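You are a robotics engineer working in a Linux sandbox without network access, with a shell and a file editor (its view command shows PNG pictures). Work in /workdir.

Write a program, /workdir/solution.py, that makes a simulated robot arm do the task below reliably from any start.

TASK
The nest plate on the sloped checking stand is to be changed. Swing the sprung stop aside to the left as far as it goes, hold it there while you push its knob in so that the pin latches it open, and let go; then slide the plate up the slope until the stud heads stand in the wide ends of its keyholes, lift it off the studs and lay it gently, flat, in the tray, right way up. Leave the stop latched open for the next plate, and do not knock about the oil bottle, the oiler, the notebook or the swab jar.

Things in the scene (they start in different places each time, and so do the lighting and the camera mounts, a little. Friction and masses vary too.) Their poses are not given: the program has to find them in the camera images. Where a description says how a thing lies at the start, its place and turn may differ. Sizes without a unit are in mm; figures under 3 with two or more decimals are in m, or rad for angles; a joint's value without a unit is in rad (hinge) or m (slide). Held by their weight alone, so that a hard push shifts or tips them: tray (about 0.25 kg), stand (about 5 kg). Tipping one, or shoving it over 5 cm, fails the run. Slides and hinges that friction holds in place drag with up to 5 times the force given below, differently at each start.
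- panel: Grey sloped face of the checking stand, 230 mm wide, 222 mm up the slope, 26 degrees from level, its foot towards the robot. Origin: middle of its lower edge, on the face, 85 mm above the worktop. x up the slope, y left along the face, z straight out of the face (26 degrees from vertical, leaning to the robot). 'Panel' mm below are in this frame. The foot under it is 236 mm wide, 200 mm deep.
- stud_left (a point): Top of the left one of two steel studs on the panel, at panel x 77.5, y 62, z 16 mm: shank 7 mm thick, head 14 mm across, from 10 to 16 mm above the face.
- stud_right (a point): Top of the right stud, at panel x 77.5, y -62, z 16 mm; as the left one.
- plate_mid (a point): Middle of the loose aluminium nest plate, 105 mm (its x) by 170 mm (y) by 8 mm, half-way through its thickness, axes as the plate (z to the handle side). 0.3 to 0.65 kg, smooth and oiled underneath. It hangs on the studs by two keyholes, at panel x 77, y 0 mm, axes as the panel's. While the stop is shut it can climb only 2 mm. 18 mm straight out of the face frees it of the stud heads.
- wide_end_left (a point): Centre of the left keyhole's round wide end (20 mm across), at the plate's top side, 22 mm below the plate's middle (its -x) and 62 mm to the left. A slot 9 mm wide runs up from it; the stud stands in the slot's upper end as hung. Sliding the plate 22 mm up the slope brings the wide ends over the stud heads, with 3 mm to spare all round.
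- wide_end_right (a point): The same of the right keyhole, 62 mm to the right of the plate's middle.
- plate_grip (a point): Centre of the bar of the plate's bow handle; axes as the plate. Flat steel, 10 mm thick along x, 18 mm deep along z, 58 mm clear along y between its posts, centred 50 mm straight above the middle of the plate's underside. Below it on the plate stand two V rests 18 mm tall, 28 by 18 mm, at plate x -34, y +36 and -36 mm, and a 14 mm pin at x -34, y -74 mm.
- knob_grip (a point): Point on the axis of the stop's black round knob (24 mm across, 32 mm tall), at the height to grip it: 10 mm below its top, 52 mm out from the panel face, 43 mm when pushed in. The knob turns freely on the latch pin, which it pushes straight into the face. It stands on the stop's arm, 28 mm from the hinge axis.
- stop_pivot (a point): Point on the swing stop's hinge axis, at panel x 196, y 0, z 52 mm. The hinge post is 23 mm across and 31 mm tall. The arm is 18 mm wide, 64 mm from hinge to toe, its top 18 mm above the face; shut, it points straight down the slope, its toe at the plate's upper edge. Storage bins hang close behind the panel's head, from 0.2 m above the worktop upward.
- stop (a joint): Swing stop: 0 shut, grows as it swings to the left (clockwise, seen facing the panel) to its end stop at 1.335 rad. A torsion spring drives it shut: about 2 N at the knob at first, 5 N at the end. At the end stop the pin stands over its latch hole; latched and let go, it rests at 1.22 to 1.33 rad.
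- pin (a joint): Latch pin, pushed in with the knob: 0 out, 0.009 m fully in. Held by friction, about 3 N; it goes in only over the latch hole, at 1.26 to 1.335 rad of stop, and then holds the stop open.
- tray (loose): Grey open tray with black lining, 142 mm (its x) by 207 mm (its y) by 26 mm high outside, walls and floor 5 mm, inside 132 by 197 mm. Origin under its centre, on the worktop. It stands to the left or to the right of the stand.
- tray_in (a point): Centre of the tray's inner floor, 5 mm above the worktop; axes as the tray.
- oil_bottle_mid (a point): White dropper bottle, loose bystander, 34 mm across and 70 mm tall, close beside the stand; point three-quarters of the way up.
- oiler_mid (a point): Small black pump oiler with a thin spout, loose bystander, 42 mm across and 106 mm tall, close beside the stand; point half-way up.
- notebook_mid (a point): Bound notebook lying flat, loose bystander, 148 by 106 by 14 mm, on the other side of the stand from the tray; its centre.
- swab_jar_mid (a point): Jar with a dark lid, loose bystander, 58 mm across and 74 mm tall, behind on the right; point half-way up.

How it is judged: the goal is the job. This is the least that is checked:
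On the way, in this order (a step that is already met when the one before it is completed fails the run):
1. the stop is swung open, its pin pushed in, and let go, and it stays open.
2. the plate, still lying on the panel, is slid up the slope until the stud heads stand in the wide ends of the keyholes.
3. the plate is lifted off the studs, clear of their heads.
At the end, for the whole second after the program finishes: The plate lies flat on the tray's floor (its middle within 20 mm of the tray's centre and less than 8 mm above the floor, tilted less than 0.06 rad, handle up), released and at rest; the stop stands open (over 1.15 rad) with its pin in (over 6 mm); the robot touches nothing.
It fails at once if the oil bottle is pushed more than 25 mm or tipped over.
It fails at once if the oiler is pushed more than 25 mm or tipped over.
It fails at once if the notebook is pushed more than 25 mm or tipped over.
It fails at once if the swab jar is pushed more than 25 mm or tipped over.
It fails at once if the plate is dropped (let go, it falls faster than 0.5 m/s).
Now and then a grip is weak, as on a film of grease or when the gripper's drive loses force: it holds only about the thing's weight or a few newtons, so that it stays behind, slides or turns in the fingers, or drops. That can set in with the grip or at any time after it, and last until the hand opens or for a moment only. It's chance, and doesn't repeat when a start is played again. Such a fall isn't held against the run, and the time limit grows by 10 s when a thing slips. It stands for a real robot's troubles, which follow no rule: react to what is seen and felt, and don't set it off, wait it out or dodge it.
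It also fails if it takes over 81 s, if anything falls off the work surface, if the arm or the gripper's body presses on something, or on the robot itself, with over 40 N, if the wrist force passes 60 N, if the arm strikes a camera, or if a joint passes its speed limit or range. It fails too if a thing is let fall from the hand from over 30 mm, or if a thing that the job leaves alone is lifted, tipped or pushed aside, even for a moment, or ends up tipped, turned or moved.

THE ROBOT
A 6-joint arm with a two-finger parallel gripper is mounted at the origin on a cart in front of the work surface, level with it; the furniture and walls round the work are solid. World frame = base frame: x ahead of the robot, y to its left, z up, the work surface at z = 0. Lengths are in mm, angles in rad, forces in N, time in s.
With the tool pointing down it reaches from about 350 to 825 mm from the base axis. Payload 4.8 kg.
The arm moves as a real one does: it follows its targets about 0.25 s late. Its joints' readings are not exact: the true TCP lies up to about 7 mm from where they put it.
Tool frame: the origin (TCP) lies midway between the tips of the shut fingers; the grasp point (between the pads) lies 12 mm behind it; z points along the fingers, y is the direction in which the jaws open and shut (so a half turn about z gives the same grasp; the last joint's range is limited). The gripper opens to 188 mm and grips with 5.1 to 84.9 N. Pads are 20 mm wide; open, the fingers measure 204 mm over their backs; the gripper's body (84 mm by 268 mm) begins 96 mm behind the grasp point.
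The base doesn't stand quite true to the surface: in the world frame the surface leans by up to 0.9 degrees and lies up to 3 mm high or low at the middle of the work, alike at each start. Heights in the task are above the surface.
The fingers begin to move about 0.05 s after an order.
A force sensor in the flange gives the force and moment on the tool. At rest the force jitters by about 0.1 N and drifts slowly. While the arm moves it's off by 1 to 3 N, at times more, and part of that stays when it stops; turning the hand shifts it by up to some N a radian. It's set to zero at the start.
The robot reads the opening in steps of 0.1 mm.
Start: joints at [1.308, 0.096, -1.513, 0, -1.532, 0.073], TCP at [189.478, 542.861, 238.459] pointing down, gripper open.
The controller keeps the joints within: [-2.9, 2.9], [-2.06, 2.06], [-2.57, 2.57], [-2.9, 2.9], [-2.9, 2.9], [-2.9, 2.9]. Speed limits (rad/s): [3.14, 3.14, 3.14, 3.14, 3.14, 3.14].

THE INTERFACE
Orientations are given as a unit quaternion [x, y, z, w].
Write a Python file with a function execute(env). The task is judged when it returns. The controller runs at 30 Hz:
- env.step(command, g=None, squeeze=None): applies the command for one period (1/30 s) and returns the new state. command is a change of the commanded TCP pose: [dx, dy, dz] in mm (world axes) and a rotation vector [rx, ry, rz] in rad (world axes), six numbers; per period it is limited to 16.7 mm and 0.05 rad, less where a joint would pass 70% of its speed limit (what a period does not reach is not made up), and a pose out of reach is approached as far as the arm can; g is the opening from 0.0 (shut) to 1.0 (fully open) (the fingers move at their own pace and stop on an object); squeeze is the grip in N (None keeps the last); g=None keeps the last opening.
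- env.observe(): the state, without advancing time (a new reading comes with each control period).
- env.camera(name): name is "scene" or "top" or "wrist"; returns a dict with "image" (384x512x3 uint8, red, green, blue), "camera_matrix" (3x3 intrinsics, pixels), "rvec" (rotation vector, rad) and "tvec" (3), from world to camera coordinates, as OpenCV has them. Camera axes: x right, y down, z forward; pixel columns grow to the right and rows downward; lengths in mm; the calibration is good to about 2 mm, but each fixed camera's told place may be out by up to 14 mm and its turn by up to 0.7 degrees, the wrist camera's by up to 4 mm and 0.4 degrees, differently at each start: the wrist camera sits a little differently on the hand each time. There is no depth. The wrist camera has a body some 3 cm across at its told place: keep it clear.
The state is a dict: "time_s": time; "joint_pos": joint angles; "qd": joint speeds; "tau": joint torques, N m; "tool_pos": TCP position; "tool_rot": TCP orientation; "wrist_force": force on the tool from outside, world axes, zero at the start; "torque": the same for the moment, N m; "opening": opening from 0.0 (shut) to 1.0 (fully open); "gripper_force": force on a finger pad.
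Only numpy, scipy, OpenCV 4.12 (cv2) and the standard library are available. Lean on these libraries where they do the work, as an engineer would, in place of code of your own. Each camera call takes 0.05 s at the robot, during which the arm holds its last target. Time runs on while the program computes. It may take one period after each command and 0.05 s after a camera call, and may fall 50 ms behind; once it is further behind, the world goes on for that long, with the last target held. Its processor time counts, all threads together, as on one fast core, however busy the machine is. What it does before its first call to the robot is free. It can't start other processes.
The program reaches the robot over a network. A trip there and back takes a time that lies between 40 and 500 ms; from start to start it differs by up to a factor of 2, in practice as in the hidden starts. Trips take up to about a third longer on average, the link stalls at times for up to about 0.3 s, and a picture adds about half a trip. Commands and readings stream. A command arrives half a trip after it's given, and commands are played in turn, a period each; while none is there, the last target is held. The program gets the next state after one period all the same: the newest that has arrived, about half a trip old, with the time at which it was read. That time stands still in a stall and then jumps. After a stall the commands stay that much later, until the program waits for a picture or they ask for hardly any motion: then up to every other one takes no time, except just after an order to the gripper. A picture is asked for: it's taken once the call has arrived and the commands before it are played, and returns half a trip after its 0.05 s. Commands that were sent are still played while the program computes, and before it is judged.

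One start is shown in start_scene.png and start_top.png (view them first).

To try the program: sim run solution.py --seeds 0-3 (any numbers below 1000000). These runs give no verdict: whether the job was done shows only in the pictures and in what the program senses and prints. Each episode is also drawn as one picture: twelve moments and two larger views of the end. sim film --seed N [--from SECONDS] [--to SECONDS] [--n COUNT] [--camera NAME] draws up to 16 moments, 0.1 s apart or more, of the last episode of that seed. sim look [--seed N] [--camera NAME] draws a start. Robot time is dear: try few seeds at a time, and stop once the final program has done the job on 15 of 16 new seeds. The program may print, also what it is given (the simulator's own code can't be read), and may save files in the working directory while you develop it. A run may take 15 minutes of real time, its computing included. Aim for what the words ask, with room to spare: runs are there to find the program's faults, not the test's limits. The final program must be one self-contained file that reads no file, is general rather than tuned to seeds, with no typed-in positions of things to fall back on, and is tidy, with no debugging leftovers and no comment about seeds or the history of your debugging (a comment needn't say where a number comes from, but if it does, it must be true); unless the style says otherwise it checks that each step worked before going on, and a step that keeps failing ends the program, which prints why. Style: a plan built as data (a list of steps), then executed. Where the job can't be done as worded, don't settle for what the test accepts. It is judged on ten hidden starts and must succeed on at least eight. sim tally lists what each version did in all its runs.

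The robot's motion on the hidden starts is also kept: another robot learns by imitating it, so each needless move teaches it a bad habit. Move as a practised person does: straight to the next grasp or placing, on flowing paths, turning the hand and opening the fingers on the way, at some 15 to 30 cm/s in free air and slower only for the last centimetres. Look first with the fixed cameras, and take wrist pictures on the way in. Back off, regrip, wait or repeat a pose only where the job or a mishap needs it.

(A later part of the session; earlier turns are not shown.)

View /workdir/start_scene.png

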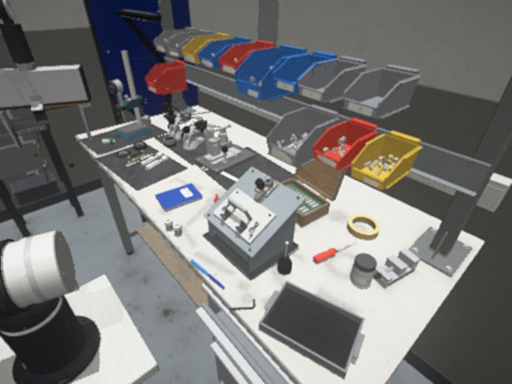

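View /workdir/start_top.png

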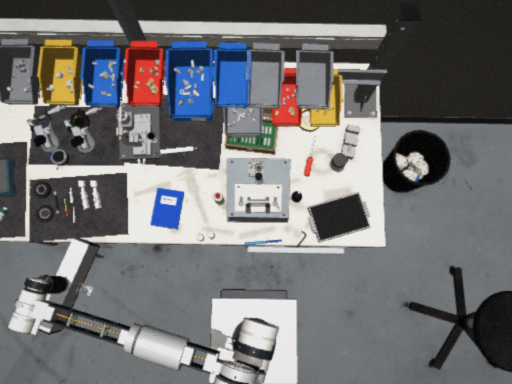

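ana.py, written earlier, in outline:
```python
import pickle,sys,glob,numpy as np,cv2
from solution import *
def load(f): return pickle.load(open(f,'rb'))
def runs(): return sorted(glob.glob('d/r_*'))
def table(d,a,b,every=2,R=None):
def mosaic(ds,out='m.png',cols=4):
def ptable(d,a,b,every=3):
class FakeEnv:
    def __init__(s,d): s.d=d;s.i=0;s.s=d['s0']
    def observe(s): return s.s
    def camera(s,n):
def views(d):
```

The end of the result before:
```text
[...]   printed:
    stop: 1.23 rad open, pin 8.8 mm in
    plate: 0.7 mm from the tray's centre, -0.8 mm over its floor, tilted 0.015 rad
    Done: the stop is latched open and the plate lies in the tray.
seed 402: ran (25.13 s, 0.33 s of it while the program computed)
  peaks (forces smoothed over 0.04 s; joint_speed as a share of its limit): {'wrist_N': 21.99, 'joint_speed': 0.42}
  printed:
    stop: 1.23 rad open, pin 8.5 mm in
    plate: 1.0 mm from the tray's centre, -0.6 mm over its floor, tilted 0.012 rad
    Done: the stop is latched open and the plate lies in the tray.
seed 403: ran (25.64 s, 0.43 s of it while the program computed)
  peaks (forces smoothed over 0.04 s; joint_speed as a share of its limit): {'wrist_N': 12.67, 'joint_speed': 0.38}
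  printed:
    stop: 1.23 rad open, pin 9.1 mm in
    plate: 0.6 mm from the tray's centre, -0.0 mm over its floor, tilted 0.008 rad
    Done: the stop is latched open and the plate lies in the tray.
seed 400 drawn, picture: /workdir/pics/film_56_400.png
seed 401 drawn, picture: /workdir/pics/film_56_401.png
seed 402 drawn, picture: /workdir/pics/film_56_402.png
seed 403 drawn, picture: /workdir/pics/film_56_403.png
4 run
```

```bash
cd /workdir && sim run solution.py --seeds 404-409 | grep -v drawn
```

```text
seed 404: ran (25.82 s, 0.31 s of it while the program computed)
  peaks (forces smoothed over 0.04 s; joint_speed as a share of its limit): {'wrist_N': 13.36, 'joint_speed': 0.41}
  printed:
    stop: 1.23 rad open, pin 9.3 mm in
    plate: 2.4 mm from the tray's centre, -0.0 mm over its floor, tilted 0.002 rad
    Done: the stop is latched open and the plate lies in the tray.
seed 405: ran (24.58 s, 0.33 s of it while the program computed)
  peaks (forces smoothed over 0.04 s; joint_speed as a share of its limit): {'wrist_N': 18.84, 'joint_speed': 0.42}
  printed:
    stop: 1.23 rad open, pin 10.1 mm in
    plate: 0.6 mm from the tray's centre, -0.9 mm over its floor, tilted 0.007 rad
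    Done: the stop is latched open and the plate lies in the tray.
seed 406: ran (24.62 s, 0.42 s of it while the program computed)
  peaks (forces smoothed over 0.04 s; joint_speed as a share of its limit): {'wrist_N': 19.76, 'joint_speed': 0.44}
  printed:
    stop: 1.23 rad open, pin 10.4 mm in
    plate: 0.5 mm from the tray's centre, -0.7 mm over its floor, tilted 0.014 rad
    Done: the stop is latched open and the plate lies in the tray.
seed 407: ran (26.37 s, 0.44 s of it while the program computed)
  peaks (forces smoothed over 0.04 s; joint_speed as a share of its limit): {'wrist_N': 22.88, 'joint_speed': 0.4}
  printed:
    stop: 1.23 rad open, pin 9.4 mm in
    plate: 0.7 mm from the tray's centre, -0.3 mm over its floor, tilted 0.012 rad
    Done: the stop is latched open and the plate lies in the tray.
seed 408: ran (24.45 s, 0.5 s of it while the program computed)
  peaks (forces smoothed over 0.04 s; joint_speed as a share of its limit): {'wrist_N': 15.05, 'joint_speed': 0.42}
  printed:
    stop: 1.23 rad open, pin 8.3 mm in
    plate: 1.4 mm from the tray's centre, 1.3 mm over its floor, tilted 0.001 rad
    Done: the stop is latched open and the plate lies in the tray.
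seed 409: ran (26.08 s, 0.26 s of it while the program computed)
  peaks (forces smoothed over 0.04 s; joint_speed as a share of its limit): {'wrist_N': 13.41, 'joint_speed': 0.45}
  printed:
    stop: 1.23 rad open, pin 8.9 mm in
    plate: 1.1 mm from the tray's centre, -9.2 mm over its floor, tilted 0.012 rad
    Done: the stop is latched open and the plate lies in the tray.
6 run
```

```bash
cd /workdir && mv d/r_* old/; cp old/r_1799215417584.pkl d/; cat solution.py wrap.py > dev.py; cat >> dev.py <<'E'
_locate=locate
def locate(v,g,*a,**k):
    T,q=_locate(v,g,*a,**k);print('locate',g[:3,3].round(1),T[:3,3].round(1),(rotvec_of(inv(g)@T)*1e3).round(),round(q,2));_L.append((v,g,T,a[0]));_pk.dump([(x.__dict__,*r) for x,*r in _L[2:]],open('d/loc.pkl','wb')) if len(_L)==5 else 0;return T,q
_L=[]
E
sim run dev.py --seeds 409; cat > s5.py <<'E'
from ana import *
d=load(runs()[-1]);m=dict(d['marks']);ptable(d,m['lower plate'],m['release plate']+10,5)
ims=[]
for vd,g,T,e in load('d/loc.pkl'):
    v=View.__new__(View);v.__dict__=vd;ims.append(draw(v,[(T,e)],2))
cv2.imwrite('a.png',np.hstack(ims[1:]))
E
python3 s5.py
```

View /workdir/a.png

```text
seed 409: ran (26.67 s, 0.44 s of it while the program computed)
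  peaks (forces smoothed over 0.04 s; joint_speed as a share of its limit): {'wrist_N': 13.53, 'joint_speed': 0.45}
  printed:
    locate [412. -80.   0.] [410.9 -79.1   0. ] [ 0.  0. 36.] 0.95
    locate [524. 292.   0.] [526.2 296.9  -0. ] [ -0.  -0. -14.] 0.83
    stop: 1.23 rad open, pin 8.4 mm in
    locate [542.6 266.8 173.7] [543.  266.8 173.2] [ 4. -0. -0.] 0.91
    locate [545.1 305.4   4.4] [542.5 308.3  11.1] [ 1.  0. 44.] 0.82
    locate [542.5 308.2  16.1] [543.  309.3   7. ] [9. 8. 2.] 1.0
    plate: 1.1 mm from the tray's centre, -9.1 mm over its floor, tilted 0.012 rad
    Done: the stop is latched open and the plate lies in the tray.
    d/r_1799216491887.pkl
seed 409 drawn, picture: /workdir/pics/film_63_409.png
1 run
-- lower plate
527 19.38 [0. 0. 0.] [-2.91 -0.33 -1.17] [0. 0. 0.] 9.4 55.0
532 19.55 [10.47 -1.    6.52] [-0.99  0.4  -0.59] [-1.  -0.4 -0.7] 9.4 55.0
537 19.71 [25.68 -2.5  30.2 ] [ 0.98 -0.3   0.55] [-0.6  0.6 -1.4] 9.4 55.0
542 19.88 [27.87 -2.84 72.62] [ 8.61 -2.98  7.65] [-1.9 -0.9 -0.8] 9.4 55.0
547 20.05 [ 27.88  -2.95 108.6 ] [25.33  1.95 29.38] [ 0.8  3.3 -1.2] 9.4 55.0
552 20.21 [ 27.88  -3.01 128.16] [27.42 -2.11 64.49] [ 0.5  1.1 -0.7] 9.4 55.0
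557 20.38 [ 27.88  -3.03 136.72] [28.7  -2.61 99.02] [-0.1 -0.3 -0.4] 9.4 55.0
562 20.54 [ 27.88  -3.06 144.99] [ 28.65  -2.9  119.57] [0.  0.1 0.4] 9.4 55.0
567 20.71 [ 27.88  -3.08 150.18] [ 28.48  -2.9  132.42] [-0.2 -1.  -0.5] 9.4 55.0
572 20.88 [ 27.88  -3.08 151.18] [ 28.29  -3.06 142.08] [-1.1  0.4 -0.2] 9.4 55.0
577 21.04 [ 27.88  -3.08 152.18] [ 28.14  -3.21 147.81] [ 0.   1.  -0.4] 9.4 55.0
582 21.22 [ 27.88  -3.09 153.18] [ 28.19  -3.17 150.33] [-0.2  0.8 -0.5] 9.4 55.0
587 21.38 [ 27.88  -3.09 154.18] [ 28.15  -3.19 151.78] [-0.9  0.8 -0.4] 9.4 55.0
592 21.55 [ 27.88  -3.09 155.18] [ 28.16  -3.22 152.94] [-0.8  0.3 -0.9] 9.4 55.0
597 21.72 [ 27.88  -3.09 156.18] [ 27.9   -3.08 153.96] [-1.4  0.6 -0.8] 9.4 55.0
602 21.88 [ 27.88  -3.1  157.18] [ 27.9   -3.1  154.99] [ 0.3  0.1 -0.8] 9.4 55.0
607 22.05 [ 27.88  -3.1  158.18] [ 27.88  -3.08 155.98] [-0.5  0.2 -0.2] 9.4 55.0
612 22.21 [ 27.88  -3.1  159.18] [ 27.86  -3.09 156.96] [-0.5  0.2 -0.3] 9.4 55.0
617 22.38 [ 27.88  -3.11 160.18] [ 27.85  -3.07 158.  ] [-0.4  0.7 -1. ] 9.4 55.0
622 22.55 [ 27.88  -3.11 161.18] [ 27.83  -3.07 159.  ] [-0.9  0.2 -0.7] 9.4 55.0
627 22.72 [ 27.88  -3.11 162.18] [ 27.82  -3.06 159.99] [-0.5  0.7 -0.4] 9.4 55.0
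632 22.88 [ 27.88  -3.12 163.18] [ 27.8   -3.06 160.95] [-0.2  0.9 -0.7] 9.4 55.0
637 23.05 [ 27.88  -3.12 164.18] [ 27.8   -3.06 161.99] [-0.6  0.2 -0.3] 9.4 55.0
642 23.22 [ 27.88  -3.12 164.98] [ 27.78  -3.02 162.95] [-0.7  0.4 -1.2] 9.4 55.0
647 23.38 [ 27.88  -3.12 164.98] [ 27.84  -2.79 163.37] [-0.6  0.5 -3.9] 9.4 55.0
652 23.54 [ 27.88  -3.12 163.15] [ 27.92  -2.7  163.39] [-0.9 -1.  -8. ] 9.4 55.0
-- release plate
657 23.71 [ 27.88  -3.12 163.15] [ 28.01  -2.65 163.43] [ -1.6  -1.1 -10. ] 9.4 55.0
662 23.88 [ 27.9   -3.12 161.59] [ 28.57  -2.04 163.69] [-0.6  0.1 -6.4] 37.6 0.0
```

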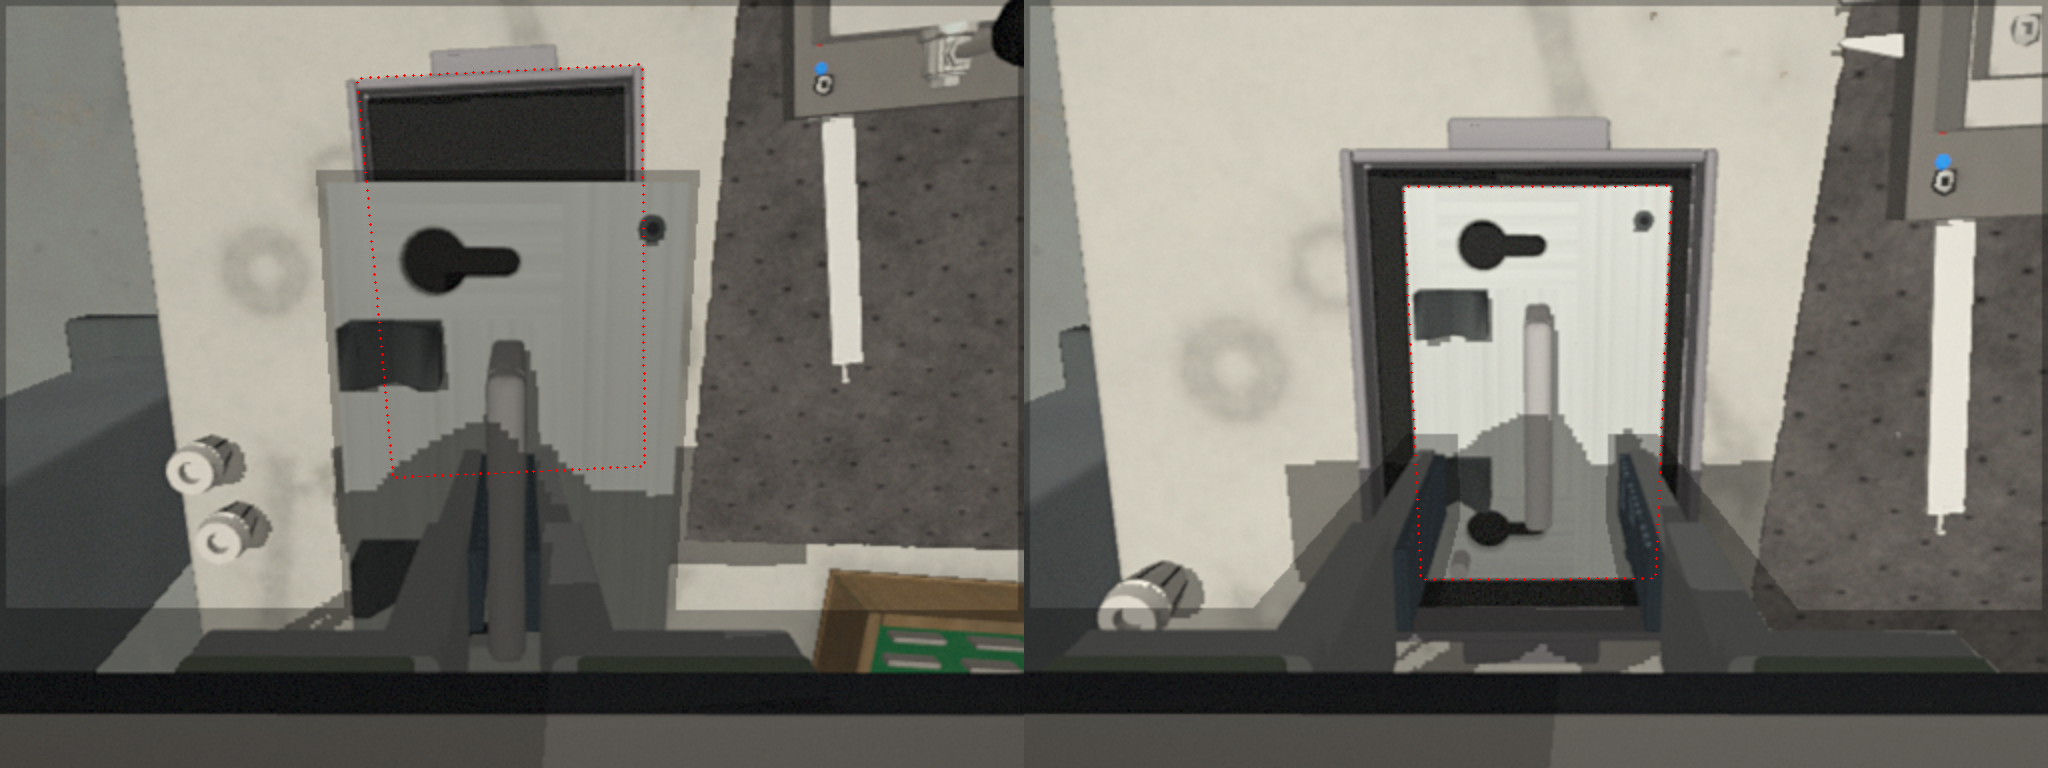

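```bash
cd /workdir && cat > s6.py <<'E'
from ana import *
import pickle,os
reach,ext=pose((520,0,0)),(170,500)
if not os.path.exists('d/trays.pkl'):
  O=[]
  for f in sorted(glob.glob('old/r_*'))+runs()[1:]:
    d=load(f);j,top,V=views(d);names=[n for n,_ in d['marks']]
    if 'sight tray' not in names or names[-1]!='release plate' or names.count('grip handle')>1: continue
    st,_=search(top,STAND_FACES,130,reach,ext,np.radians(np.arange(-30,31,5)));tr,_=search(top,TRAY_FACES,26,reach,ext,np.radians(np.arange(-48,49,8)))
    flat=[8,8,.1,1e-3,1e-3,.08];j.rough_stand,_=locate(top,st,STAND_EDGES,flat,(2,2));j.rough_tray,_=locate(top,tr,TRAY_EDGES,flat,(3,2));j.side=1 if (inv(st)@tr)[1,3]>0 else -1
    st,_=search(V[0],STAND_FACES,130,j.rough_stand,(45,45),[0],2.5)
    j.panel,pl=fit_panel_and_plate(V[0],st@PANEL_ON_STAND,pose((77,0,0)),[15,15,15,.015,.015,.04],[.3,.5,.05,.003],(14,10,6,3,2));j.plate=j.panel@pl
    try: j.refit_stand(V[1],j.plate,[1,1,.05,.01])
    except StepFailed: continue
    j.place_tray();j.choose_grasp();v=V[-2]
    plate,q=locate(v,v.tool@inv(j.grasp),LOOSE_PLATE_EDGES,[.5,5,10,.06,.003,.003],(12,6,3,2));v.hide(plate,rectangle(-55,55,-88,88,8))
    pl,q2=find_loose_plate(V[-1],[(j.tray,(40,40))]);pl,q2=locate(V[-1],pl,PLATE_EDGES,[6,6,4,.04,.04,.05],(4,2))
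    if q2>.8 and q>.5: O.append((f,v,V[-1],j.tray,pl))
  pickle.dump(O,open('d/trays.pkl','wb'))
O=load('d/trays.pkl');print(len(O))
if __name__=='__main__':
  def model(xi,yi,zi,xo,yo,zo,pol): return np.vstack([outline(rectangle(-xi,xi,-yi,yi,zi),4,-1),outline(rectangle(-xo,xo,-yo,yo,zo),4,pol)])
  rng=np.random.default_rng(0)
  for name,E,sz in (('old',TRAY_EDGES,2),('oldz',TRAY_EDGES,.3),('both',model(66.5,99,23,71,103.5,24,0),2),('both-',model(66.5,99,23,71,103.5,24,-1),2),('bothz',model(66.5,99,23,71,103.5,24,0),.5)):
    R=[]
    for f,v,w,tray,pl in O:
        for k in range(6):
            g=tray@pose(rng.normal(0,[4,4,1.5])*(k>0),(0,0,rng.normal(0,.015)*(k>0)))
            T,q=locate(v,g,E,[10,10,sz,.003,.003,.04],(12,8,4,2),around(8,20));e=apply(inv(T),pl[:3,3])-(0,0,5);R.append([*e,q,*(apply(inv(tray),pl[:3,3])-(0,0,5))])
    R=np.array(R);print(name,'z pct',np.percentile(R[:,2],[0,2,10,50,90,98,100]),'xy max',np.abs(R[:,:2]).max(0),'q',np.percentile(R[:,3],[0,5,50]))
  print('prior',R[::6,4:].T)
E
python3 s6.py
```

```text
25
old z pct [-9.2  -8.44 -1.11  0.01  2.13  4.34  9.05] xy max [24.21 10.28] q [0.57 0.82 0.95]
oldz z pct [-5.   -2.91 -2.01  0.2   2.12  3.14  6.07] xy max [24.75  6.1 ] q [0.64 0.81 0.96]
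both z pct [-2.16 -1.81 -1.03  0.38  9.39 10.49 11.77] xy max [19.78  9.93] q [0.54 0.75 0.9 ]
both- z pct [-2.69 -1.88 -1.01  0.21  9.61 10.33 11.66] xy max [21.52 10.24] q [0.53 0.73 0.91]
bothz z pct [-5.97 -2.92 -1.65  0.12  2.1   3.68  4.9 ] xy max [ 8.65 10.15] q [0.71 0.75 0.9 ]
prior [[-2.83 11.75 -2.52 12.51  1.23  0.05  0.79  0.25  3.03  6.54  3.42  5.9  -1.22  6.48  6.6  -4.09 -3.94  7.98  0.11  4.78  2.48  3.89  2.45  6.   -2.19]
 [-3.56 -1.56  0.9  -1.81 -1.27 -0.81 -0.98 -2.28 -2.57  0.46 -0.44 -1.18 -1.87 -2.51 -2.18  1.96 -2.66  2.54 -0.05 -1.75  0.63  0.75 -0.3   3.14  3.84]
 [ 1.34 -0.74  0.23 -0.55 -0.13  0.42  0.23  0.62  0.09 -0.62 -1.65  0.28 -0.5  -0.25  0.38  2.18 -1.28 -0.26 -0.37 -0.3   1.29  1.5   0.19  2.38 -2.5 ]]
```

```bash
cd /workdir && cat > s7.py <<'E'
from s6 import *
ims=[]
for f,v,w,tray,pl in O:
    b=pl@pose((0,0,-5));b=pose(b[:3,3],rotvec_of(tray))@turn((yaw_of(b)-yaw_of(tray)+np.pi/2)%np.pi-np.pi/2)
    side=1 if tray[1,3]>0 else -1
    g=np.stack(np.meshgrid(np.arange(-90,90,.5),side*np.arange(125,35,-.5),[24],indexing='xy'),-1)[:,:,0]
    im=(np.clip(v.sample(v.rgb,v.project(apply(b,g)))/255,0,1)**.7*255).astype(np.uint8)[...,::-1].copy()
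    for x in(-71,-66,66,71): im[::6,int((x+90)*2)]=(0,0,255)
    for y in(98.5,103.5): im[int((125-y)*2),::6]=(0,0,255)
    ims.append(im)
cv2.imwrite('a.png',np.vstack([np.hstack(ims[i:i+5]) for i in range(0,25,5)]))
E
python3 s7.py
```

View /workdir/a.png

```text
25
```

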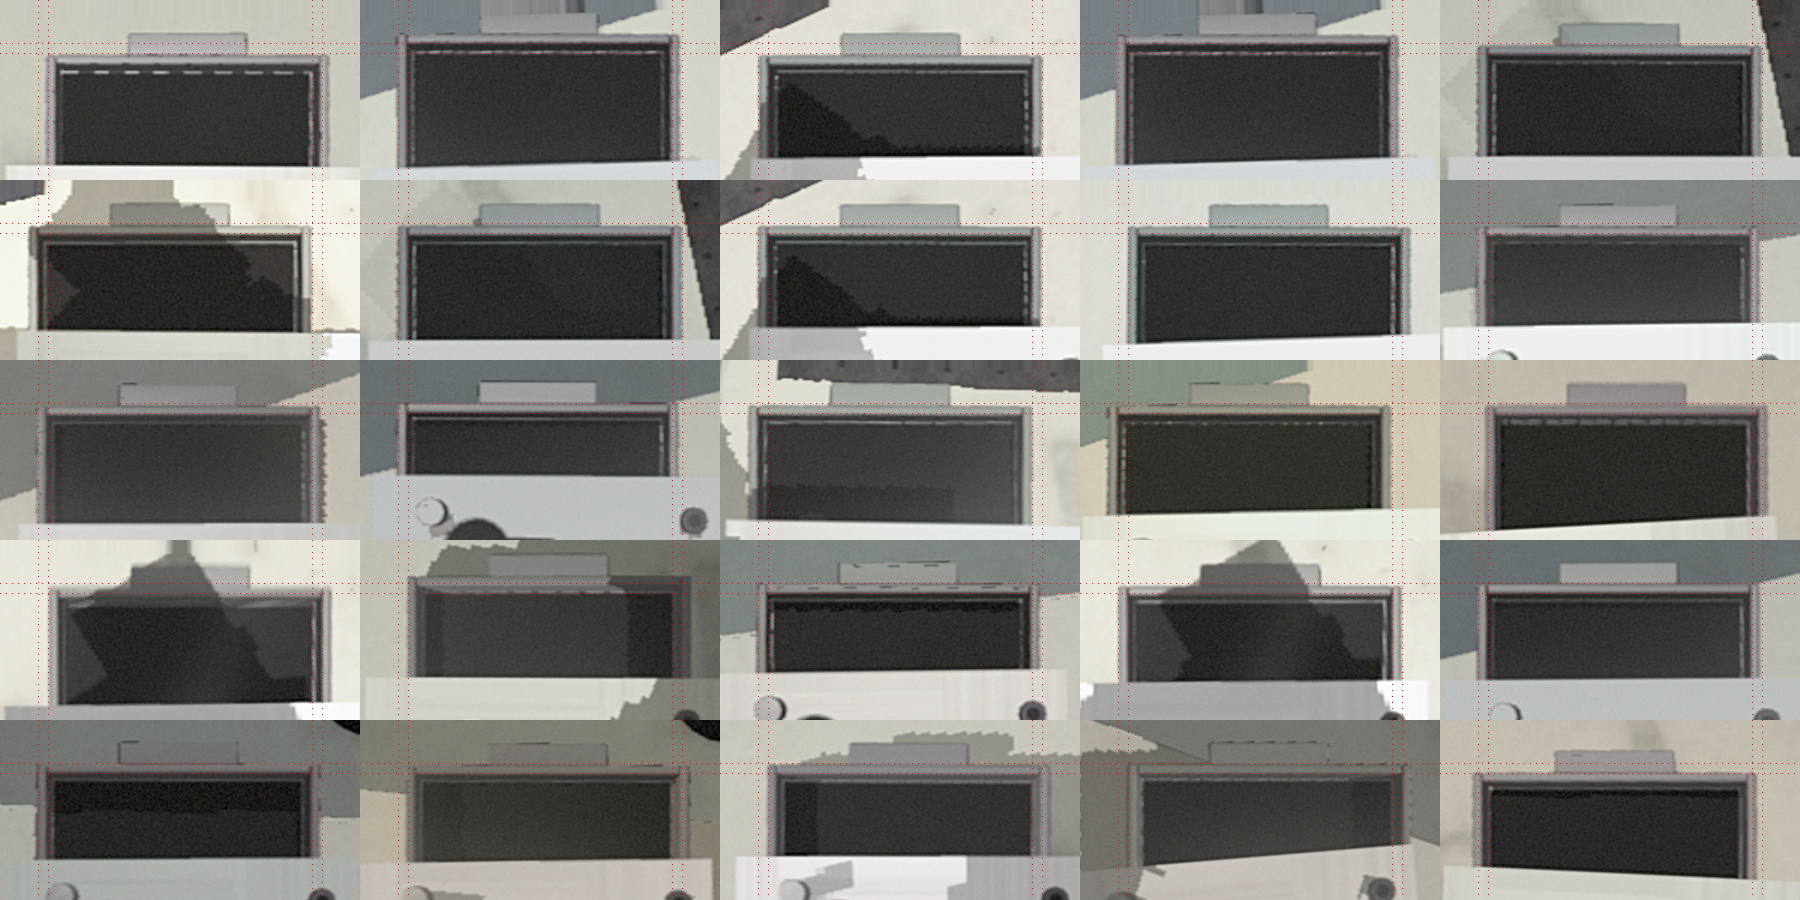

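```bash
cd /workdir && cat > s8.py <<'E'
from s6 import *
import time
rng=np.random.default_rng(0)
E2=np.vstack([TRAY_EDGES,outline(rectangle(-71,71,-103.5,103.5,24),4,0)])
for name,E in (('in',TRAY_EDGES),('both',E2)):
  ims=[];print(name)
  for f,v,w,tray,pl in O:
    R=[]
    for k in range(8):
        g=tray@pose(rng.normal(0,[6,6,0.5])*(k>0),(0,0,rng.normal(0,.015)*(k>0)));t=time.process_time()
        S,sc=search(v,TRAY_FACES,26,g,(36,36),np.linspace(-.08,.08,5),cell=2)
        T,q=locate(v,S,E,[3,3,.05,1e-3,1e-3,.03],(3,2,2));t=time.process_time()-t
        if k==0:T0=T
        R.append([*apply(inv(T0),T[:3,3])[:2],yaw_of(inv(T0)@T)*100,q,sc,t,*apply(inv(T),S[:3,3])[:2]])
    R=np.array(R);print(f[-10:],np.abs(R[:,:3]).max(0),R[:,3:6].min(0),np.abs(R[:,6:]).max(0),apply(inv(T0),pl[:3,3])-(0,0,5))
    side=1 if tray[1,3]>0 else -1
    g=np.stack(np.meshgrid(np.arange(-90,90,.5),side*np.arange(125,35,-.5),[24],indexing='xy'),-1)[:,:,0]
    im=(np.clip(v.sample(v.rgb,v.project(apply(T0,g)))/255,0,1)**.7*255).astype(np.uint8)[...,::-1].copy()
    for x in(-71,-66,66,71): im[::6,int((x+90)*2)]=(0,0,255)
    for y in(98.5,103.5): im[int((125-y)*2),::6]=(0,0,255)
    ims.append(im)
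  cv2.imwrite(f'a_{name}.png',np.vstack([np.hstack(ims[i:i+5]) for i in range(0,25,5)]))
E
OMP_NUM_THREADS=1 python3 s8.py
```

View /workdir/a_in.png

```text
25
in
399615.pkl [0.1  0.12 0.07] [1.   0.25 0.06] [2.12 1.24] [-3.71 -5.    1.34]
409111.pkl [0.13 0.19 0.13] [1.   0.23 0.05] [5.13 1.53] [ 0.92  5.1  -0.74]
667948.pkl [5.55 2.47 5.21] [0.38 0.28 0.06] [3.45 1.45] [5.46 7.77 0.23]
668003.pkl [6.59 2.84 6.9 ] [0.4  0.22 0.04] [2.01 1.43] [ 1.44  4.58 -0.55]
671101.pkl [0.22 0.28 0.25] [0.58 0.25 0.04] [2.06 0.8 ] [ 9.26  3.11 -0.13]
868262.pkl [4.4  0.36 0.4 ] [0.6  0.25 0.04] [4.09 0.74] [13.28  3.25  0.42]
871108.pkl [0.27 0.33 0.31] [0.62 0.25 0.04] [2.33 0.51] [9.04 3.8  0.23]
873714.pkl [4.06 2.06 4.65] [0.51 0.28 0.06] [3.82 1.91] [4.9  3.8  0.62]
236267.pkl [4.85 0.27 0.18] [0.96 0.24 0.06] [3.39 2.03] [-4.29 -1.12  0.09]
238181.pkl [12.2   2.49  6.2 ] [0.32 0.17 0.04] [5.22 0.89] [18.5  -3.99 -0.62]
242489.pkl [3.25 2.16 4.39] [0.58 0.22 0.04] [5.7  1.08] [ 4.39 -3.14 -1.65]
250777.pkl [0.15 0.26 0.17] [0.46 0.19 0.04] [3.45 0.66] [11.23 -2.09  0.28]
263704.pkl [4.26 0.48 0.79] [0.47 0.29 0.04] [3.07 1.13] [13.9   4.32 -0.5 ]
264923.pkl [0.06 0.19 0.06] [0.99 0.2  0.04] [1.86 1.28] [ 5.33 -0.46 -0.25]
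268880.pkl [3.76 2.05 4.96] [0.6  0.25 0.04] [3.24 1.18] [-3.27 -0.71  0.39]
277959.pkl [3.6  2.76 4.92] [0.57 0.26 0.04] [3.35 1.76] [-8.05  4.34  2.18]
412800.pkl [1.81 0.84 2.19] [0.44 0.19 0.04] [1.59 1.06] [-15.34  -2.23  -1.28]
413993.pkl [4.32 1.65 3.15] [0.35 0.17 0.04] [3.42 0.43] [-4.51 -1.65 -0.26]
415089.pkl [3.23 2.22 4.31] [0.55 0.23 0.04] [4.31 1.88] [-4.39  5.28 -0.37]
417584.pkl [7.86 0.64 1.04] [0.27 0.19 0.04] [5.01 0.52] [10.69 -2.63 -0.3 ]
266759.pkl [13.02  6.76 21.02] [0.13 0.11 0.04] [3.11 0.09] [ 9.77 33.81  1.29]
270046.pkl [6.38 4.35 0.07] [0.3  0.16 0.04] [6.28 2.11] [-26.18  -4.67   1.5 ]
270132.pkl [0.56 0.94 8.48] [0.23 0.23 0.04] [1.01 0.88] [-28.14  -0.58   0.19]
273373.pkl [3.68 1.72 4.71] [0.35 0.18 0.04] [3.5  0.81] [-10.72  -2.23   2.38]
491887.pkl [11.88  1.02  9.15] [0.62 0.25 0.04] [2.08 0.8 ] [-0.25  6.54 -2.5 ]
both
399615.pkl [0.05 0.11 0.03] [1.   0.25 0.04] [1.37 1.44] [-3.64 -5.02  1.34]
409111.pkl [3.37 2.65 4.57] [0.6  0.23 0.04] [4.46 1.6 ] [ 0.96  5.01 -0.74]
667948.pkl [4.57 2.63 5.07] [0.54 0.28 0.04] [2.66 1.76] [4.21 7.51 0.23]
668003.pkl [4.19 2.3  5.23] [0.54 0.22 0.04] [3.18 1.28] [ 1.49  4.49 -0.54]
671101.pkl [0.16 0.42 0.18] [0.53 0.25 0.04] [2.31 0.71] [ 9.07  3.11 -0.13]
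868262.pkl [4.16 2.31 4.74] [0.51 0.25 0.04] [3.29 1.62] [13.23  3.22  0.42]
871108.pkl [0.03 0.22 0.09] [0.58 0.25 0.04] [1.29 0.69] [8.82 3.67 0.23]
873714.pkl [4.51 2.75 5.22] [0.45 0.28 0.04] [2.73 1.87] [5.35 3.79 0.62]
236267.pkl [3.1  2.02 4.  ] [0.61 0.25 0.04] [4.06 2.16] [-4.2  -1.2   0.09]
238181.pkl [3.59 1.58 2.63] [0.3  0.18 0.04] [0.36 0.45] [18.07 -4.74 -0.62]
242489.pkl [2.75 2.46 4.43] [0.45 0.22 0.04] [5.91 1.09] [ 4.18 -3.68 -1.65]
250777.pkl [1.99 0.83 2.21] [0.37 0.19 0.04] [4.84 0.57] [12.15 -2.49  0.28]
263704.pkl [4.75 0.39 3.2 ] [0.38 0.29 0.04] [1.95 0.78] [14.91  5.07 -0.5 ]
264923.pkl [0.06 0.1  0.08] [0.95 0.2  0.04] [1.84 1.44] [ 5.49 -0.49 -0.25]
268880.pkl [3.51 2.31 4.62] [0.66 0.25 0.04] [3.87 1.22] [-3.07 -0.64  0.39]
277959.pkl [3.35 2.49 4.48] [0.7  0.26 0.04] [2.88 1.73] [-7.76  4.4   2.18]
412800.pkl [2.49 1.08 5.17] [0.37 0.2  0.04] [2.92 0.57] [-13.97  -1.84  -1.28]
413993.pkl [4.57 1.05 1.17] [0.41 0.17 0.04] [4.68 0.68] [-3.28 -2.14 -0.26]
415089.pkl [3.12 2.28 4.27] [0.5  0.24 0.04] [4.17 1.48] [-4.27  5.41 -0.37]
417584.pkl [4.94 1.03 6.19] [0.29 0.19 0.04] [4.62 0.56] [10.07 -2.8  -0.3 ]
266759.pkl [ 7.25  4.16 12.58] [0.16 0.11 0.04] [3.67 0.07] [ 8.68 33.92  1.29]
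270046.pkl [0.28 3.34 1.38] [0.33 0.16 0.04] [2.57 1.83] [-27.87  -4.8    1.5 ]
270132.pkl [5.32 1.45 6.23] [0.32 0.21 0.04] [5.19 0.58] [-23.3   -0.35   0.19]
273373.pkl [2.34 1.97 2.36] [0.4  0.18 0.04] [3.35 0.58] [-11.45  -3.21   2.38]
491887.pkl [14.83  0.56 12.68] [0.41 0.25 0.04] [2.91 0.91] [-0.04  6.51 -2.5 ]
```

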